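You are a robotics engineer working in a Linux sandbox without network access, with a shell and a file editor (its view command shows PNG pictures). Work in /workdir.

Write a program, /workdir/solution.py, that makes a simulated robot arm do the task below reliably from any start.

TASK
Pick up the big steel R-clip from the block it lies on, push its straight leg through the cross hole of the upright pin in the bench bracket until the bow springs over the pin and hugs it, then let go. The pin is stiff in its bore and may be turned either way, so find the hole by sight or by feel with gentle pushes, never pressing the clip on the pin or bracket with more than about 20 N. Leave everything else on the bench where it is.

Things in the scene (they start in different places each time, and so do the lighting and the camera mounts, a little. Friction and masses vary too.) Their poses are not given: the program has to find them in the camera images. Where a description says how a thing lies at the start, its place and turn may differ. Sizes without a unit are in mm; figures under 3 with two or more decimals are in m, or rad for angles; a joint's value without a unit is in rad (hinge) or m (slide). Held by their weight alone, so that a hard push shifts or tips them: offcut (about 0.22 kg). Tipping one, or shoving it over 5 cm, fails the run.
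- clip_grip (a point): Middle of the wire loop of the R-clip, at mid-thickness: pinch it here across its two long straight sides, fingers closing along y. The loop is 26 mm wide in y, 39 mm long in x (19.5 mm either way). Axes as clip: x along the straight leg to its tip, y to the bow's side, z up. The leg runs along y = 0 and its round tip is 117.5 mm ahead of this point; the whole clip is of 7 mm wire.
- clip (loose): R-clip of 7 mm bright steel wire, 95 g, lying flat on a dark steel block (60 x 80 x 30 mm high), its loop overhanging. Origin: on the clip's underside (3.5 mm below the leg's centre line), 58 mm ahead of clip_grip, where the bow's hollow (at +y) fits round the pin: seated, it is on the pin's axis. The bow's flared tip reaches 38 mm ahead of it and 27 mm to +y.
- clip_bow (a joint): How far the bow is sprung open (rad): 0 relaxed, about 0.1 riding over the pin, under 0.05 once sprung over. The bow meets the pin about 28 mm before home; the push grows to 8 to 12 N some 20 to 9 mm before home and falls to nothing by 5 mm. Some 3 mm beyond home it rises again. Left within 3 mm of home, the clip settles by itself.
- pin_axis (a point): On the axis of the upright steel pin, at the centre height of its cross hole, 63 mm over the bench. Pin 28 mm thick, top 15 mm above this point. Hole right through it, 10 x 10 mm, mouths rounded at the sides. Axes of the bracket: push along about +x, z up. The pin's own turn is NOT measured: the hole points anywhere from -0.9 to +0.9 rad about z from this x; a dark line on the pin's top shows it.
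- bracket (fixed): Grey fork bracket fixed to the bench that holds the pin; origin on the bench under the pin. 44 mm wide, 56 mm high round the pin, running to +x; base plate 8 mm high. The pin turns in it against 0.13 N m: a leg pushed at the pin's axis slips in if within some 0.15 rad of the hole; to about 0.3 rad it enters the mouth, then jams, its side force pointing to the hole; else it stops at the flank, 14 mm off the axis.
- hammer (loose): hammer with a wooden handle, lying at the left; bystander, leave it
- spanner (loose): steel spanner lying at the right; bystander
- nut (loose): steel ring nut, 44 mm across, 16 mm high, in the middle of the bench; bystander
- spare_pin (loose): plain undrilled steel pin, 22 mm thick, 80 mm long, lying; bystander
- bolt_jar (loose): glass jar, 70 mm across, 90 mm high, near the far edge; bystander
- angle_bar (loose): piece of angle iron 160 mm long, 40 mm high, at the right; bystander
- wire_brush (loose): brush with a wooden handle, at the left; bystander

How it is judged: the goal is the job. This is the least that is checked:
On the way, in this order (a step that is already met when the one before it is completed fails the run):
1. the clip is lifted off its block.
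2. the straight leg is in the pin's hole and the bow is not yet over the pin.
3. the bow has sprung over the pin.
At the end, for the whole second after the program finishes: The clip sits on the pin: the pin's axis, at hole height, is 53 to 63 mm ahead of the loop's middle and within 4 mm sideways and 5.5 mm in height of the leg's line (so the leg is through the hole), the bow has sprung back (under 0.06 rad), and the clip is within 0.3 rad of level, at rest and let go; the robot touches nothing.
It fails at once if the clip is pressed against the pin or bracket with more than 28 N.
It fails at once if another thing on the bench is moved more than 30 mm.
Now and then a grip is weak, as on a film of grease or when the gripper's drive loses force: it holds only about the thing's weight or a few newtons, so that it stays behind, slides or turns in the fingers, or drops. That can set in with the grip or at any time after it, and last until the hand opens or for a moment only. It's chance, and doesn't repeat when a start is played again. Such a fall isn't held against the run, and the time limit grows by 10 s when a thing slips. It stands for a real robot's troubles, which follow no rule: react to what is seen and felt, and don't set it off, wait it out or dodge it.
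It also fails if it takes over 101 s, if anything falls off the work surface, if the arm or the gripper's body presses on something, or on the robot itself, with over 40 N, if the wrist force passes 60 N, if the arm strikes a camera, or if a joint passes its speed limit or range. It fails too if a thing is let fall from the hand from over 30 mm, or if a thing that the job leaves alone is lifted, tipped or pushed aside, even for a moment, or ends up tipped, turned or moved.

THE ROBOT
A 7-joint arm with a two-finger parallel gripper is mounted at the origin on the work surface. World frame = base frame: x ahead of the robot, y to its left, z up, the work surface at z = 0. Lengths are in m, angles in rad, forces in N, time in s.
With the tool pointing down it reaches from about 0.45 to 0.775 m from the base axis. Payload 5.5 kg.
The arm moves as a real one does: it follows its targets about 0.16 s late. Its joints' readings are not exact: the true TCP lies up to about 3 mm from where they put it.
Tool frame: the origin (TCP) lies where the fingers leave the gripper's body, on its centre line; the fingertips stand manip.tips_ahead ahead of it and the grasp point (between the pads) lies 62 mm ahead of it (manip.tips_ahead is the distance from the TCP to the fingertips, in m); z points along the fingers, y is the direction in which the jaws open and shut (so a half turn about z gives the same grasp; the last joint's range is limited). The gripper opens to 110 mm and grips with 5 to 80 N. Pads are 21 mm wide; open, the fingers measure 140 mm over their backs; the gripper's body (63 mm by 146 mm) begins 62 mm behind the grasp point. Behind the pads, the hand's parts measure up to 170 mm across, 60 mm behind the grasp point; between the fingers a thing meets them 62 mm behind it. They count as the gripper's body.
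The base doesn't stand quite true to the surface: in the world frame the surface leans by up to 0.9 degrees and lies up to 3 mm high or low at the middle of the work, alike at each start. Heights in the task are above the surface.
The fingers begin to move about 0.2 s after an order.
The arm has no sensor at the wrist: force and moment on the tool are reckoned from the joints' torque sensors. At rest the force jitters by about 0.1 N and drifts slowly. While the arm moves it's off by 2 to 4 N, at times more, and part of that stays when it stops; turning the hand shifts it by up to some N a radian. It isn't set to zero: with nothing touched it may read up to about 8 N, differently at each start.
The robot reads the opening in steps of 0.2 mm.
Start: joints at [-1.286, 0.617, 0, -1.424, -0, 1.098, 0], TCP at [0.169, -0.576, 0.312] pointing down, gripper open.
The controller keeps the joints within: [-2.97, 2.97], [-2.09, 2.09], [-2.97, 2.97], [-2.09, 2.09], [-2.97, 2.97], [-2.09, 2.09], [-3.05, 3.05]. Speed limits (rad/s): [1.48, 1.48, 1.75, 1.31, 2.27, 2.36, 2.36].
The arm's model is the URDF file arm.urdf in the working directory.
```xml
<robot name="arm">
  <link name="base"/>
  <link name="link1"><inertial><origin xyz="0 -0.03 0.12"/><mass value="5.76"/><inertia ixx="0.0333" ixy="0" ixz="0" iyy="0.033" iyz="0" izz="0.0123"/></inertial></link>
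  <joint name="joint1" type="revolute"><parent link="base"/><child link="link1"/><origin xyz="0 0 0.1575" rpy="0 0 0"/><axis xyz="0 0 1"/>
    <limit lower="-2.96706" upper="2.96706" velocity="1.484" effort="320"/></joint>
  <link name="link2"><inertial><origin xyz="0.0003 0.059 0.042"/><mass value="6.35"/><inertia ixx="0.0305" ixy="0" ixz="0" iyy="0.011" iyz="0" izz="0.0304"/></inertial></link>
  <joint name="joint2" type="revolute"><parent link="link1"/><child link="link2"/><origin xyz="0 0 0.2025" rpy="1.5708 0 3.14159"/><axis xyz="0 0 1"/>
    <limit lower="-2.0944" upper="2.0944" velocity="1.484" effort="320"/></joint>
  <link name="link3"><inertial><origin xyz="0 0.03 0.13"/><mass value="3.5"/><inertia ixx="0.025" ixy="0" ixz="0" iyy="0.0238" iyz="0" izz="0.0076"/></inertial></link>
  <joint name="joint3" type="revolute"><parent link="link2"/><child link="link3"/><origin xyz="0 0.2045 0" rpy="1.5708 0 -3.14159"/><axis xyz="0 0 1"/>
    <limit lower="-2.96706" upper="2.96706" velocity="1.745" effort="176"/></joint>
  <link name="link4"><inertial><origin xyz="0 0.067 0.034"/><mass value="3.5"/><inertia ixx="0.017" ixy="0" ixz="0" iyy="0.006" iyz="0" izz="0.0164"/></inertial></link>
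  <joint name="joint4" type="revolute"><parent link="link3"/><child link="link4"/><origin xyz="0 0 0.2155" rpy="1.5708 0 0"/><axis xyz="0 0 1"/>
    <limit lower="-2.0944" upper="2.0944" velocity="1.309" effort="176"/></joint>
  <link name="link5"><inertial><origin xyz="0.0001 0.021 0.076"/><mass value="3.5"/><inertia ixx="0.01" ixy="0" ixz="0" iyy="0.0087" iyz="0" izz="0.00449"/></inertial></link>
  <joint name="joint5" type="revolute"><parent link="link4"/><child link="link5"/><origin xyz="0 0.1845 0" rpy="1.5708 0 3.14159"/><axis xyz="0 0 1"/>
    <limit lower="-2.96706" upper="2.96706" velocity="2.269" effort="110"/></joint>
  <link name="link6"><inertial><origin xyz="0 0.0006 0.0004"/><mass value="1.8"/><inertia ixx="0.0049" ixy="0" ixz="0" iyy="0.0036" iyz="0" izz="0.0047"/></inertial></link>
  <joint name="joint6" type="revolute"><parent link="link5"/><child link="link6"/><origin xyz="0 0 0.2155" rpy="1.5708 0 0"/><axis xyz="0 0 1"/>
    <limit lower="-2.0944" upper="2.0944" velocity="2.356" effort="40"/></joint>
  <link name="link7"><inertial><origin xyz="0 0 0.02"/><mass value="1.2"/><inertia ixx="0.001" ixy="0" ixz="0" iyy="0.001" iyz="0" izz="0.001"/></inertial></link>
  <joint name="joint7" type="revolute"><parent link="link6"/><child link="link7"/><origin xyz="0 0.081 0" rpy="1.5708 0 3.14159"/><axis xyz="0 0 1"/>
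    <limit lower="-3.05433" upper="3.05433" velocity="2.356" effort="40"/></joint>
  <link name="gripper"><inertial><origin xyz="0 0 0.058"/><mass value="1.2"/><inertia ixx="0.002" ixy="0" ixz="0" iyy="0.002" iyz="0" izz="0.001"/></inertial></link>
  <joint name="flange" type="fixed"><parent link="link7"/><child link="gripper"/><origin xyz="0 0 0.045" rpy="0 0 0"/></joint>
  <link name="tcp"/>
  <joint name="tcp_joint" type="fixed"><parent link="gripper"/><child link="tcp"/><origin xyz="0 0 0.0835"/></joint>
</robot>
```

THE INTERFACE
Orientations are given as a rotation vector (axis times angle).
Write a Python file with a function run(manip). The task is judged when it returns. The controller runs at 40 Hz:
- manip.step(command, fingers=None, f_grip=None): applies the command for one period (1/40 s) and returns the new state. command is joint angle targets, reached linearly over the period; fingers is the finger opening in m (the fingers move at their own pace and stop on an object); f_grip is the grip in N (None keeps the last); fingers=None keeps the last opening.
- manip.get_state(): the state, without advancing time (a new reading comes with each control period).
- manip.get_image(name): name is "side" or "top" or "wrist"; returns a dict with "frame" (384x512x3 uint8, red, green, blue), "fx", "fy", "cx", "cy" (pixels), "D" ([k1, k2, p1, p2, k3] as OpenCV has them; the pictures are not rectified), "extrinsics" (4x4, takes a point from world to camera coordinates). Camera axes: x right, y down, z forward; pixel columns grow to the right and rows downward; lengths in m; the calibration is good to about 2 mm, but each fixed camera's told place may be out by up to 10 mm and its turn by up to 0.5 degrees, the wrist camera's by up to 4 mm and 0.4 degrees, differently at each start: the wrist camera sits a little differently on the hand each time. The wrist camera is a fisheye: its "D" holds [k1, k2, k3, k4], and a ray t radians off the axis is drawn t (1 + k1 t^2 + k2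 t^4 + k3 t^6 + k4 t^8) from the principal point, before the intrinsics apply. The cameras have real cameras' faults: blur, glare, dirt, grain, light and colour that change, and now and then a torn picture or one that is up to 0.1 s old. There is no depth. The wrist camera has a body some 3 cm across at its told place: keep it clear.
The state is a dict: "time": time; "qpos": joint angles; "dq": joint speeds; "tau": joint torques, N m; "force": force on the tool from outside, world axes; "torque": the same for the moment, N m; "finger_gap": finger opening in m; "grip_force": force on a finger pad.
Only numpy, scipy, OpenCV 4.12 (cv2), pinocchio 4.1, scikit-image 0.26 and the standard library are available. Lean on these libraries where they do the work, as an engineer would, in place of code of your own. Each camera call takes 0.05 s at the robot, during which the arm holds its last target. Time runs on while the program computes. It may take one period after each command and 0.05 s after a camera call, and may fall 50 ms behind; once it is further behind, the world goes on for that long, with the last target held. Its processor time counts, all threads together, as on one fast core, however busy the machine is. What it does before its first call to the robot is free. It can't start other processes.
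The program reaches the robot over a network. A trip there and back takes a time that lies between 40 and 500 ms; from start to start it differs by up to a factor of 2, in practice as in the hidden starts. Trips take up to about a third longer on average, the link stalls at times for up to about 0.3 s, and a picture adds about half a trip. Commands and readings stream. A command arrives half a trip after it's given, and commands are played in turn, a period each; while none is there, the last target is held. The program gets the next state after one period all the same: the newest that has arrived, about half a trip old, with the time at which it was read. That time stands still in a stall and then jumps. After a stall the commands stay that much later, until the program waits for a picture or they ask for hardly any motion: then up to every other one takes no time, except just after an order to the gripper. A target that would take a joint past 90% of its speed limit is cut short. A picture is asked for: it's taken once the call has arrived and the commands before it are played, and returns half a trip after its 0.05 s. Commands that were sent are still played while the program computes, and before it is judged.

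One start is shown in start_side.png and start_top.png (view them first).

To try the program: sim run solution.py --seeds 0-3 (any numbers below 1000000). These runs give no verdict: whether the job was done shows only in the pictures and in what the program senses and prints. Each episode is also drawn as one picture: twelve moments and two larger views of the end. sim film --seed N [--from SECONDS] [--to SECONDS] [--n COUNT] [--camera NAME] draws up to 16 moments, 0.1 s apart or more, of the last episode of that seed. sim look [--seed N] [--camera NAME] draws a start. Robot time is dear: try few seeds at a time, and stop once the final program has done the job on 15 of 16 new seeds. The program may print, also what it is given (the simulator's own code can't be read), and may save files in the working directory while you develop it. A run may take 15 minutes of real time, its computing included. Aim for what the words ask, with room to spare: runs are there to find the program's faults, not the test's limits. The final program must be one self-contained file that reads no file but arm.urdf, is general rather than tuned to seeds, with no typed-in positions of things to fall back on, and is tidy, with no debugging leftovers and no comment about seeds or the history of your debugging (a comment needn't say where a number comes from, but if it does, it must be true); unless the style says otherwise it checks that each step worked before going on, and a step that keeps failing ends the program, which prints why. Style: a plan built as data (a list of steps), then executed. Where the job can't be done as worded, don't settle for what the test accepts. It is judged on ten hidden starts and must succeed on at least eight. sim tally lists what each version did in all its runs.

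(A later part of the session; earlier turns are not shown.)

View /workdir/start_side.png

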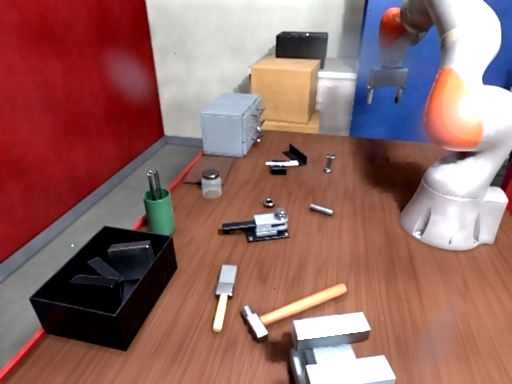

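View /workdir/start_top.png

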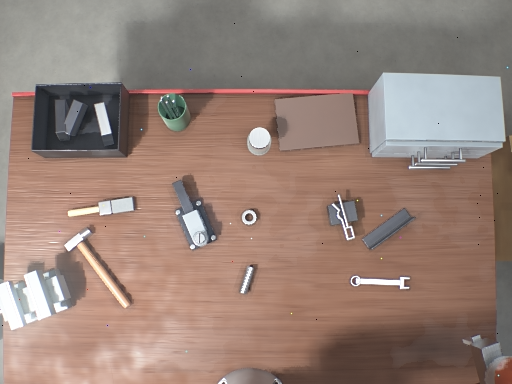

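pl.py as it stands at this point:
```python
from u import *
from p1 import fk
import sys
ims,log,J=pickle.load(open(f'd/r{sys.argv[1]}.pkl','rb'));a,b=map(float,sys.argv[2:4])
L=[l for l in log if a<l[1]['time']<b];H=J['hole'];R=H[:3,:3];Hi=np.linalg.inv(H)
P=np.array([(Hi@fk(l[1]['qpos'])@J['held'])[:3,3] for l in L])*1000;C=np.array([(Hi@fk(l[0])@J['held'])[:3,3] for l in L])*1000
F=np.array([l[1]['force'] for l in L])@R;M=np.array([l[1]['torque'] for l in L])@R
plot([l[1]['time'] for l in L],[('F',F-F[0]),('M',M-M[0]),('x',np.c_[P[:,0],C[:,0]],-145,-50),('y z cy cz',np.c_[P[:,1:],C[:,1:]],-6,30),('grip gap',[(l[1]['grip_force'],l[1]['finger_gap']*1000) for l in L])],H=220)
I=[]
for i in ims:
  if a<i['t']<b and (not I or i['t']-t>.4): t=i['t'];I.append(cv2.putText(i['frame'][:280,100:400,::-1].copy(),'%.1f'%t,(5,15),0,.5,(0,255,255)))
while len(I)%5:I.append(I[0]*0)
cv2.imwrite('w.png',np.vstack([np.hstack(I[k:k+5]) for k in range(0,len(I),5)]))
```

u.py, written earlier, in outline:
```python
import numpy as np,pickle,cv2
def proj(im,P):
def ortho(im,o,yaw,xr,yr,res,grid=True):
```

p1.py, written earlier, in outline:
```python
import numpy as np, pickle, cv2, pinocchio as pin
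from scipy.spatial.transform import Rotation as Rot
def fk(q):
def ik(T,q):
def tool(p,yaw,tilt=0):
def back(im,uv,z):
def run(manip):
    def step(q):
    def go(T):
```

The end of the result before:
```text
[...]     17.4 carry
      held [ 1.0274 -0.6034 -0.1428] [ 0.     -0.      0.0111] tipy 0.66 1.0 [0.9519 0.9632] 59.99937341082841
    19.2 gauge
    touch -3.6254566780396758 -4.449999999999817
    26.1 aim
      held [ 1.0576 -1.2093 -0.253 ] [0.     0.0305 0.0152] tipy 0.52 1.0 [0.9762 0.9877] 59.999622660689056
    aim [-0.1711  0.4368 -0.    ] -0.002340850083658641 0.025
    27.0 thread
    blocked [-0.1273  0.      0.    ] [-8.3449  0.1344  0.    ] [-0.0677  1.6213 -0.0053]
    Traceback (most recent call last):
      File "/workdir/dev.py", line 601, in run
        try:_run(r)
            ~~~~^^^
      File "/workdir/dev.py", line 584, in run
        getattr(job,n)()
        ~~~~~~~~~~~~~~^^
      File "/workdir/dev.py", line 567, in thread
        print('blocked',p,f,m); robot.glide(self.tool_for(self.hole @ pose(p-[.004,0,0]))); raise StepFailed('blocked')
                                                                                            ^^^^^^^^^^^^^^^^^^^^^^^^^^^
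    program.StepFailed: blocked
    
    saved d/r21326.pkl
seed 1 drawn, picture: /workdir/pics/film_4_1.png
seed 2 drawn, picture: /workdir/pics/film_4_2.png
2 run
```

```bash
cd /workdir; python pl.py 63771 0 50; cp w.png w1.png; python pl.py 21326 0 50; cp w.png w2.png;  python pl.py 63771 21.5 41; cp m.png m1.png; python pl.py 21326 19.8 41; python -c "
import cv2,numpy as np
cv2.imwrite('w.png',np.vstack([cv2.imread('w1.png'),cv2.imread('w2.png')]))"
```

View /workdir/m1.png

View /workdir/m.png

View /workdir/w.png

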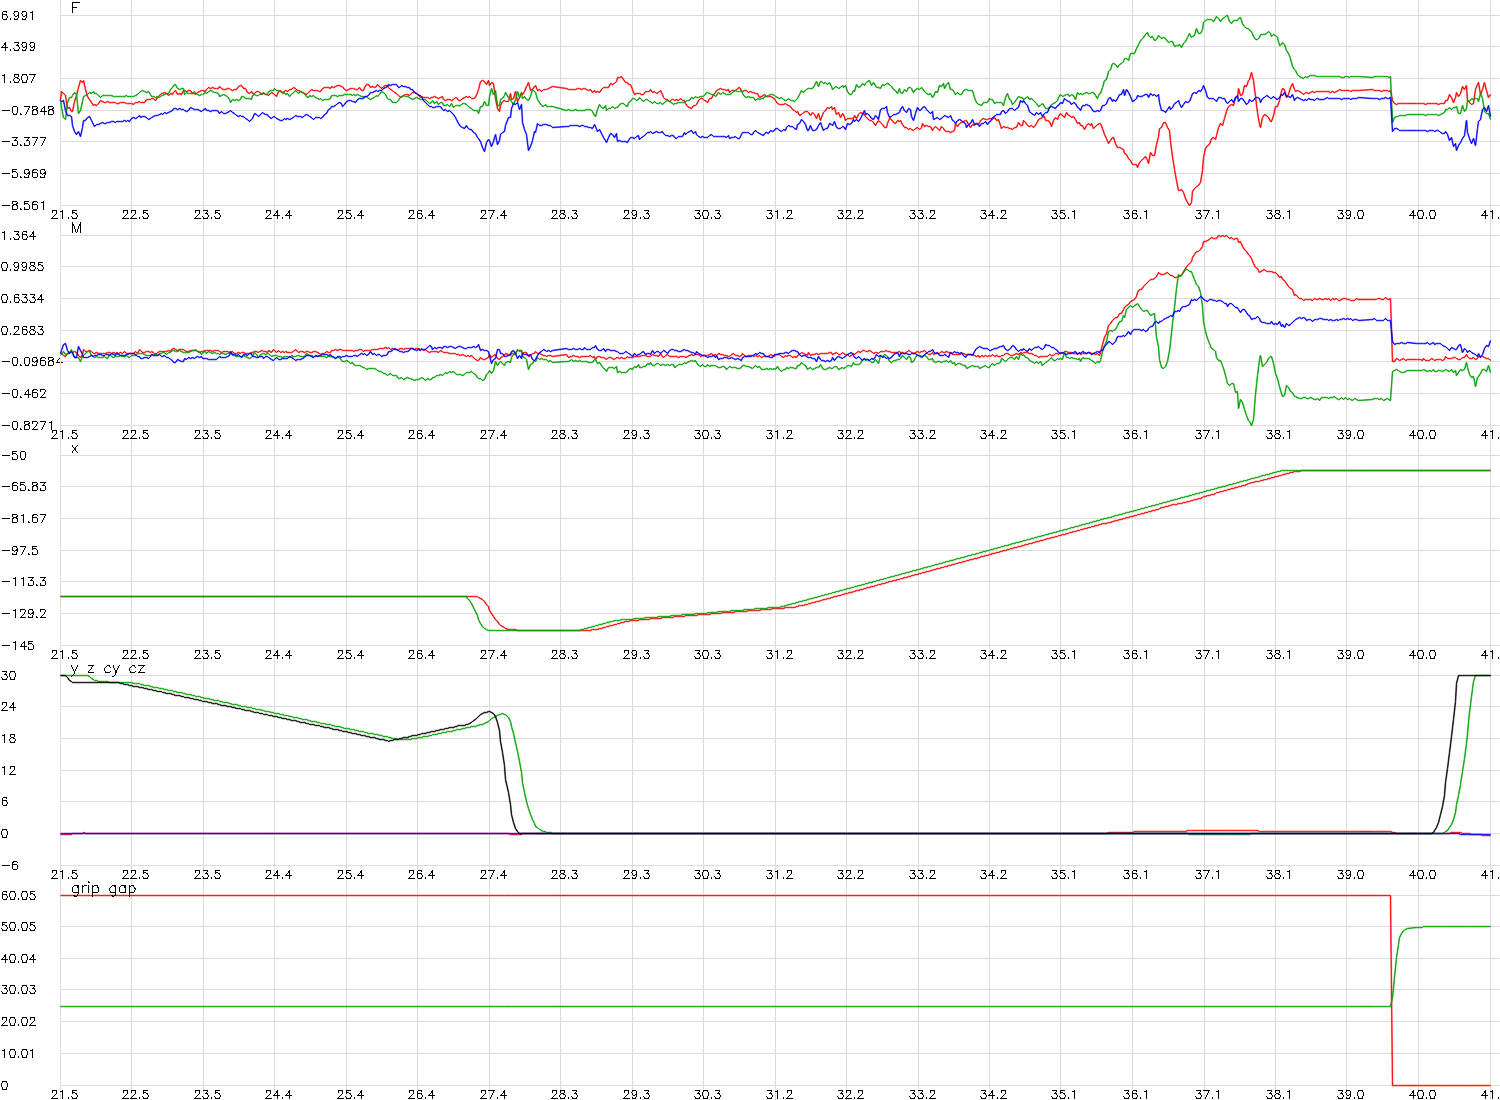

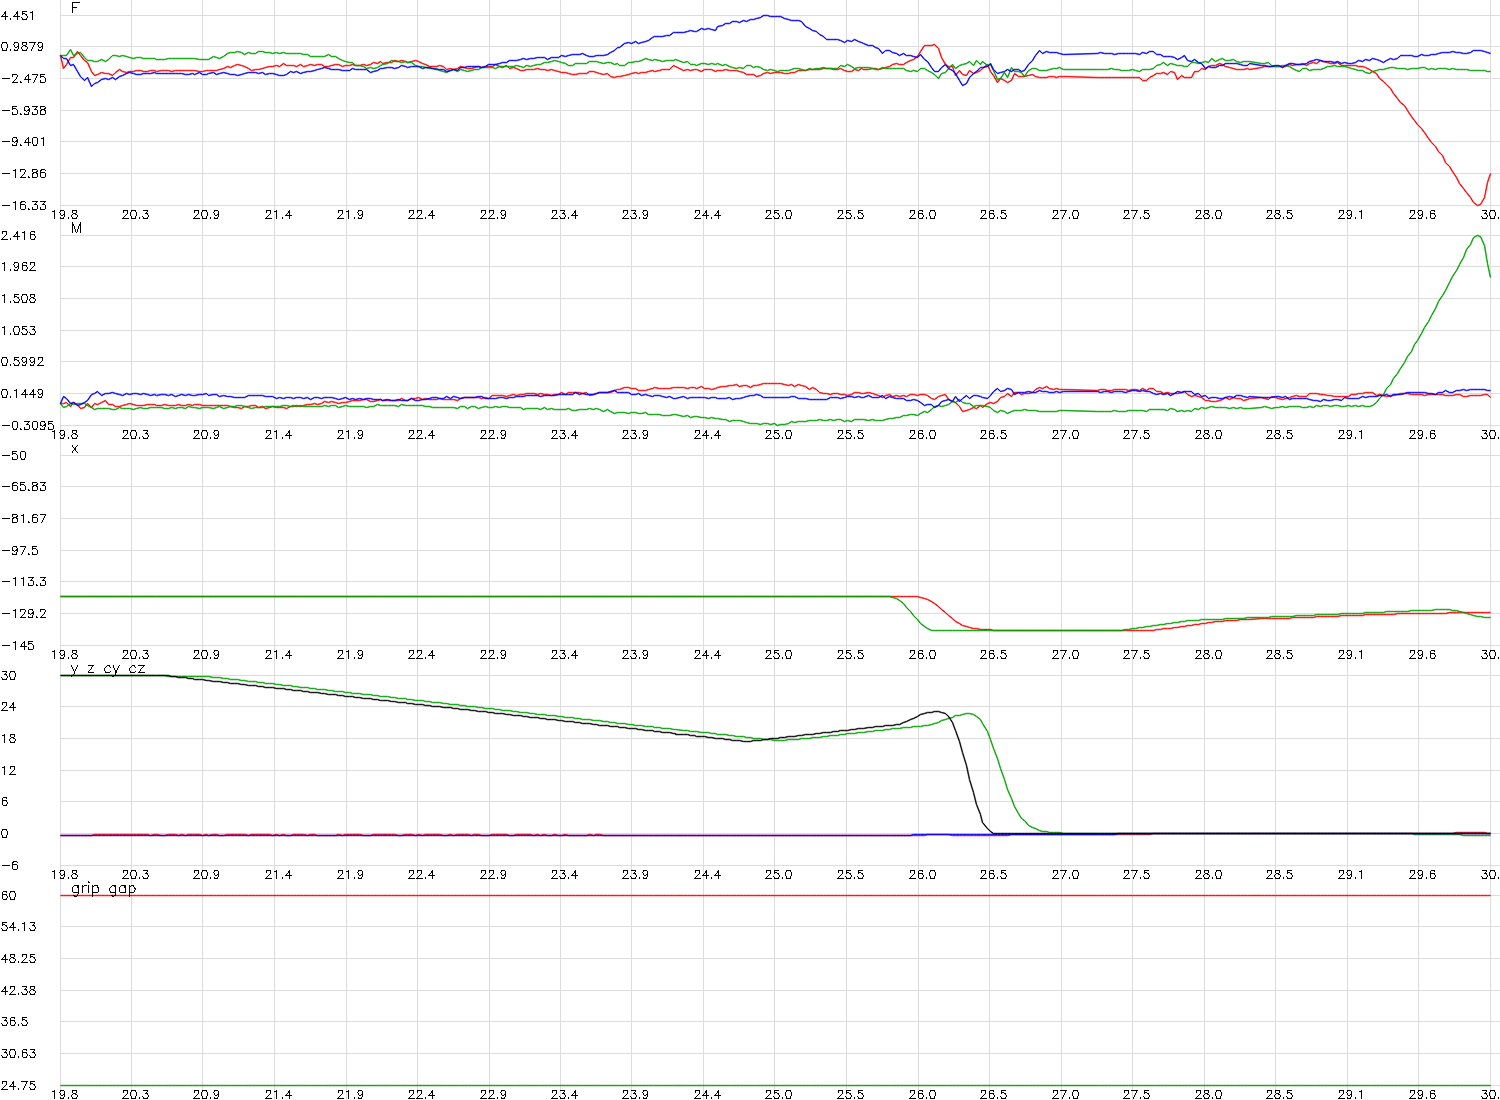

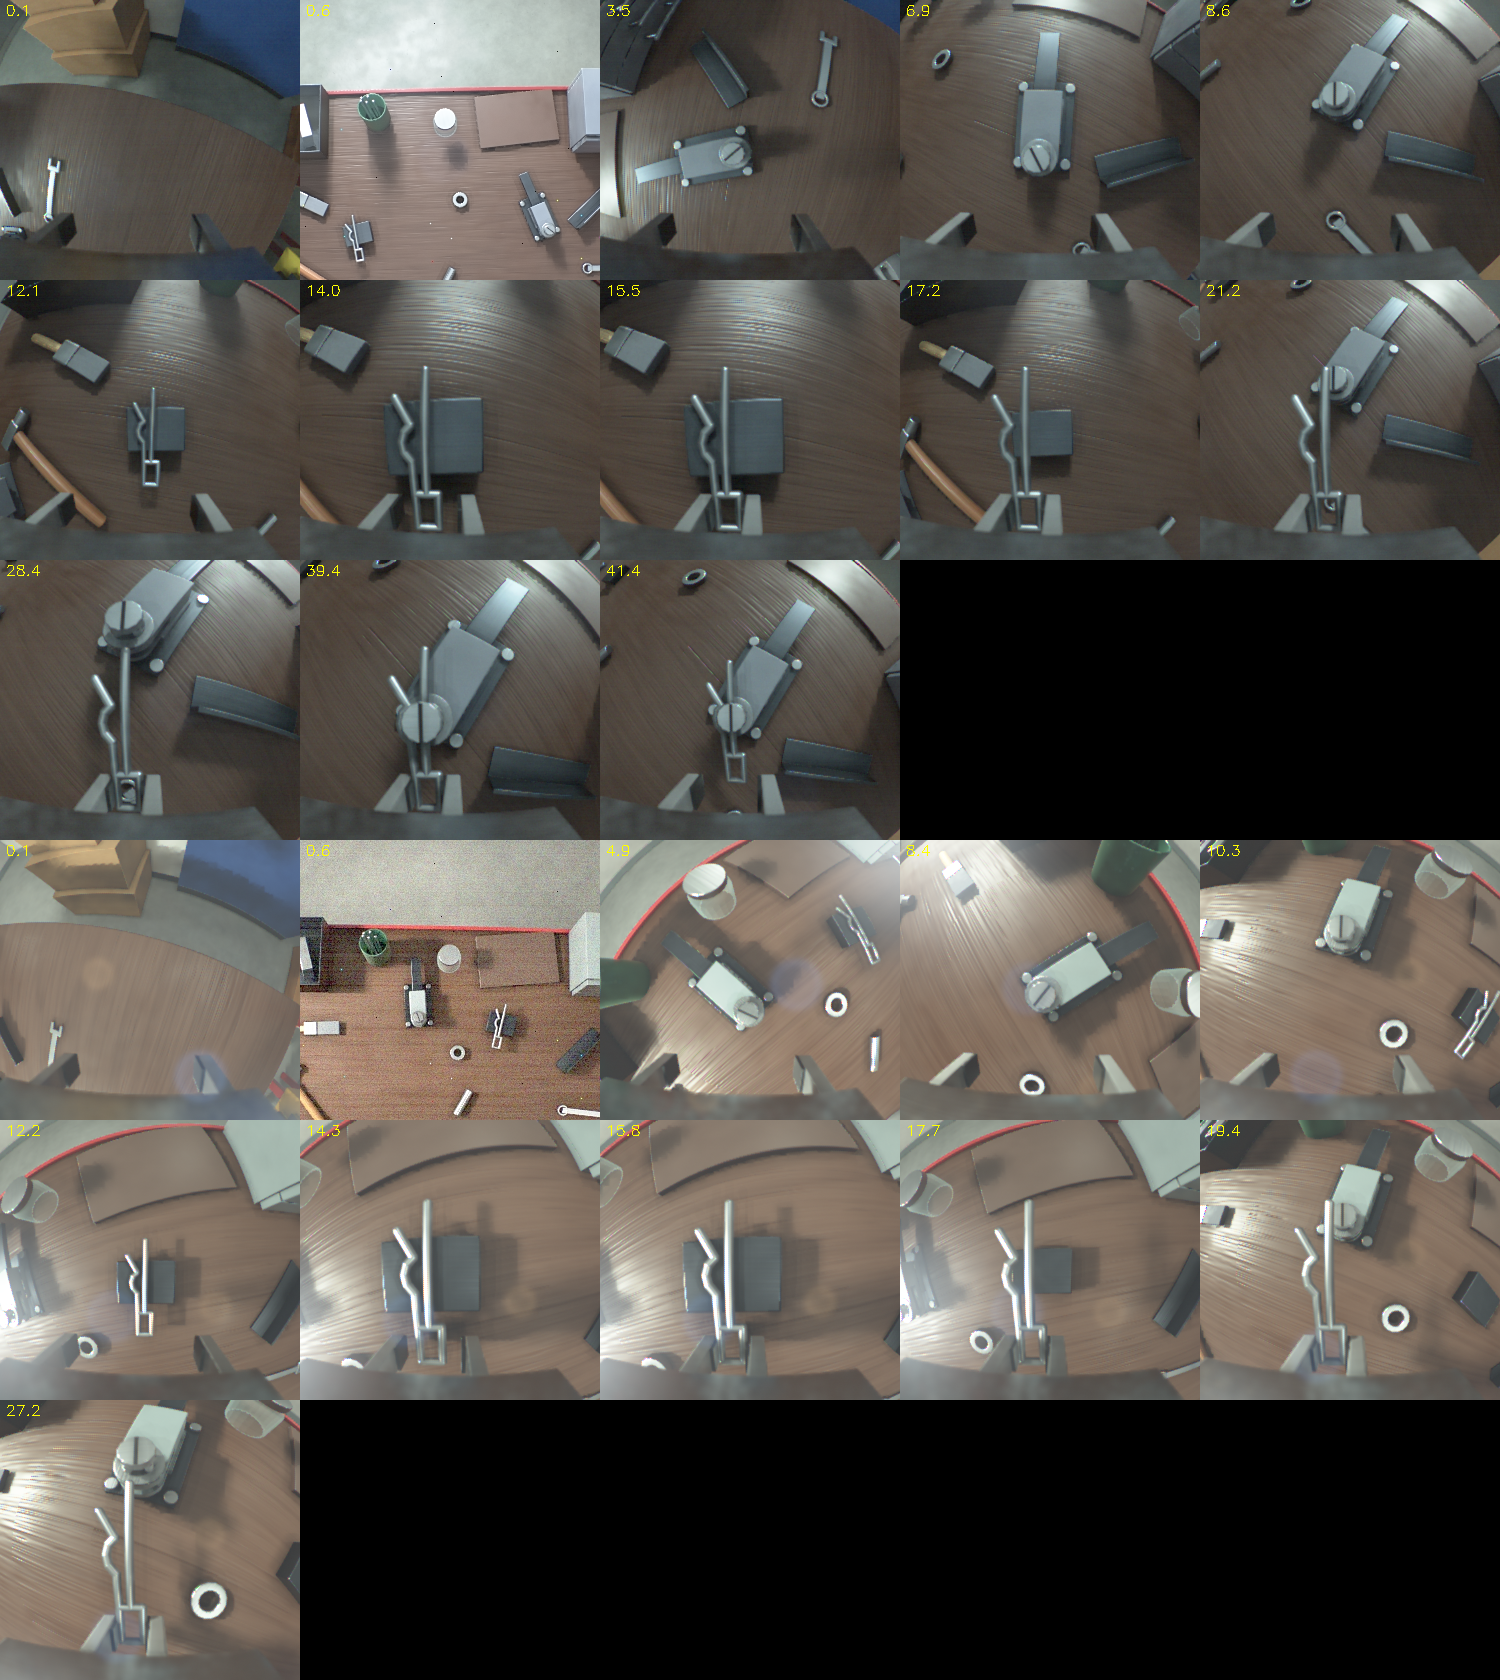

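```bash
cd /workdir; cat a.py b.py > lib.py; cat > t4.py <<'E'
from u import *
from lib import *
import p1
ims,log,J=pickle.load(open('d/r21326.pkl','rb'))
W=[i for i in ims if i['name']=='wrist' and (4<i['t']<11 or i['t']>27)]
I=[ortho(i,apply(J['bracket'],PIN_TOP*UP),heading(J['hole']),(-35,35),(-35,35),.2,False) for i in W];I.append(I[0]*0)
cv2.imwrite('w.png',np.vstack([np.hstack(I[:4]),np.hstack(I[4:8])]))
S=[]
for n,a,b in [(63771,22,39),(21326,20.3,30)]:
    ims,log,J=pickle.load(open(f'd/r{n}.pkl','rb'));L=[l[1] for l in log if a<l[1]['time']<b];R=J['hole'][:3,:3]
    T=[];E=[]
    for s in L:
        q=s['qpos'];Jf=pinocchio.computeFrameJacobian(p1.m,p1.d,q,p1.m.getFrameId('gripper'),pinocchio.LOCAL_WORLD_ALIGNED);T.append(Jf.T@np.r_[s['force'],s['torque']])
    T=np.array(T);T-=T[:8].mean(0);t=[s['time'] for s in L]
    plot(t,[('1 2 3 4',T[:,:4],-3,3),('5 6 7',T[:,4:],-.6,.6)],f'm{n}.png',H=300)
cv2.imwrite('m.png',np.vstack([cv2.imread('m63771.png'),cv2.imread('m21326.png')]))
E
python t4.py
```

View /workdir/w.png

View /workdir/m.png

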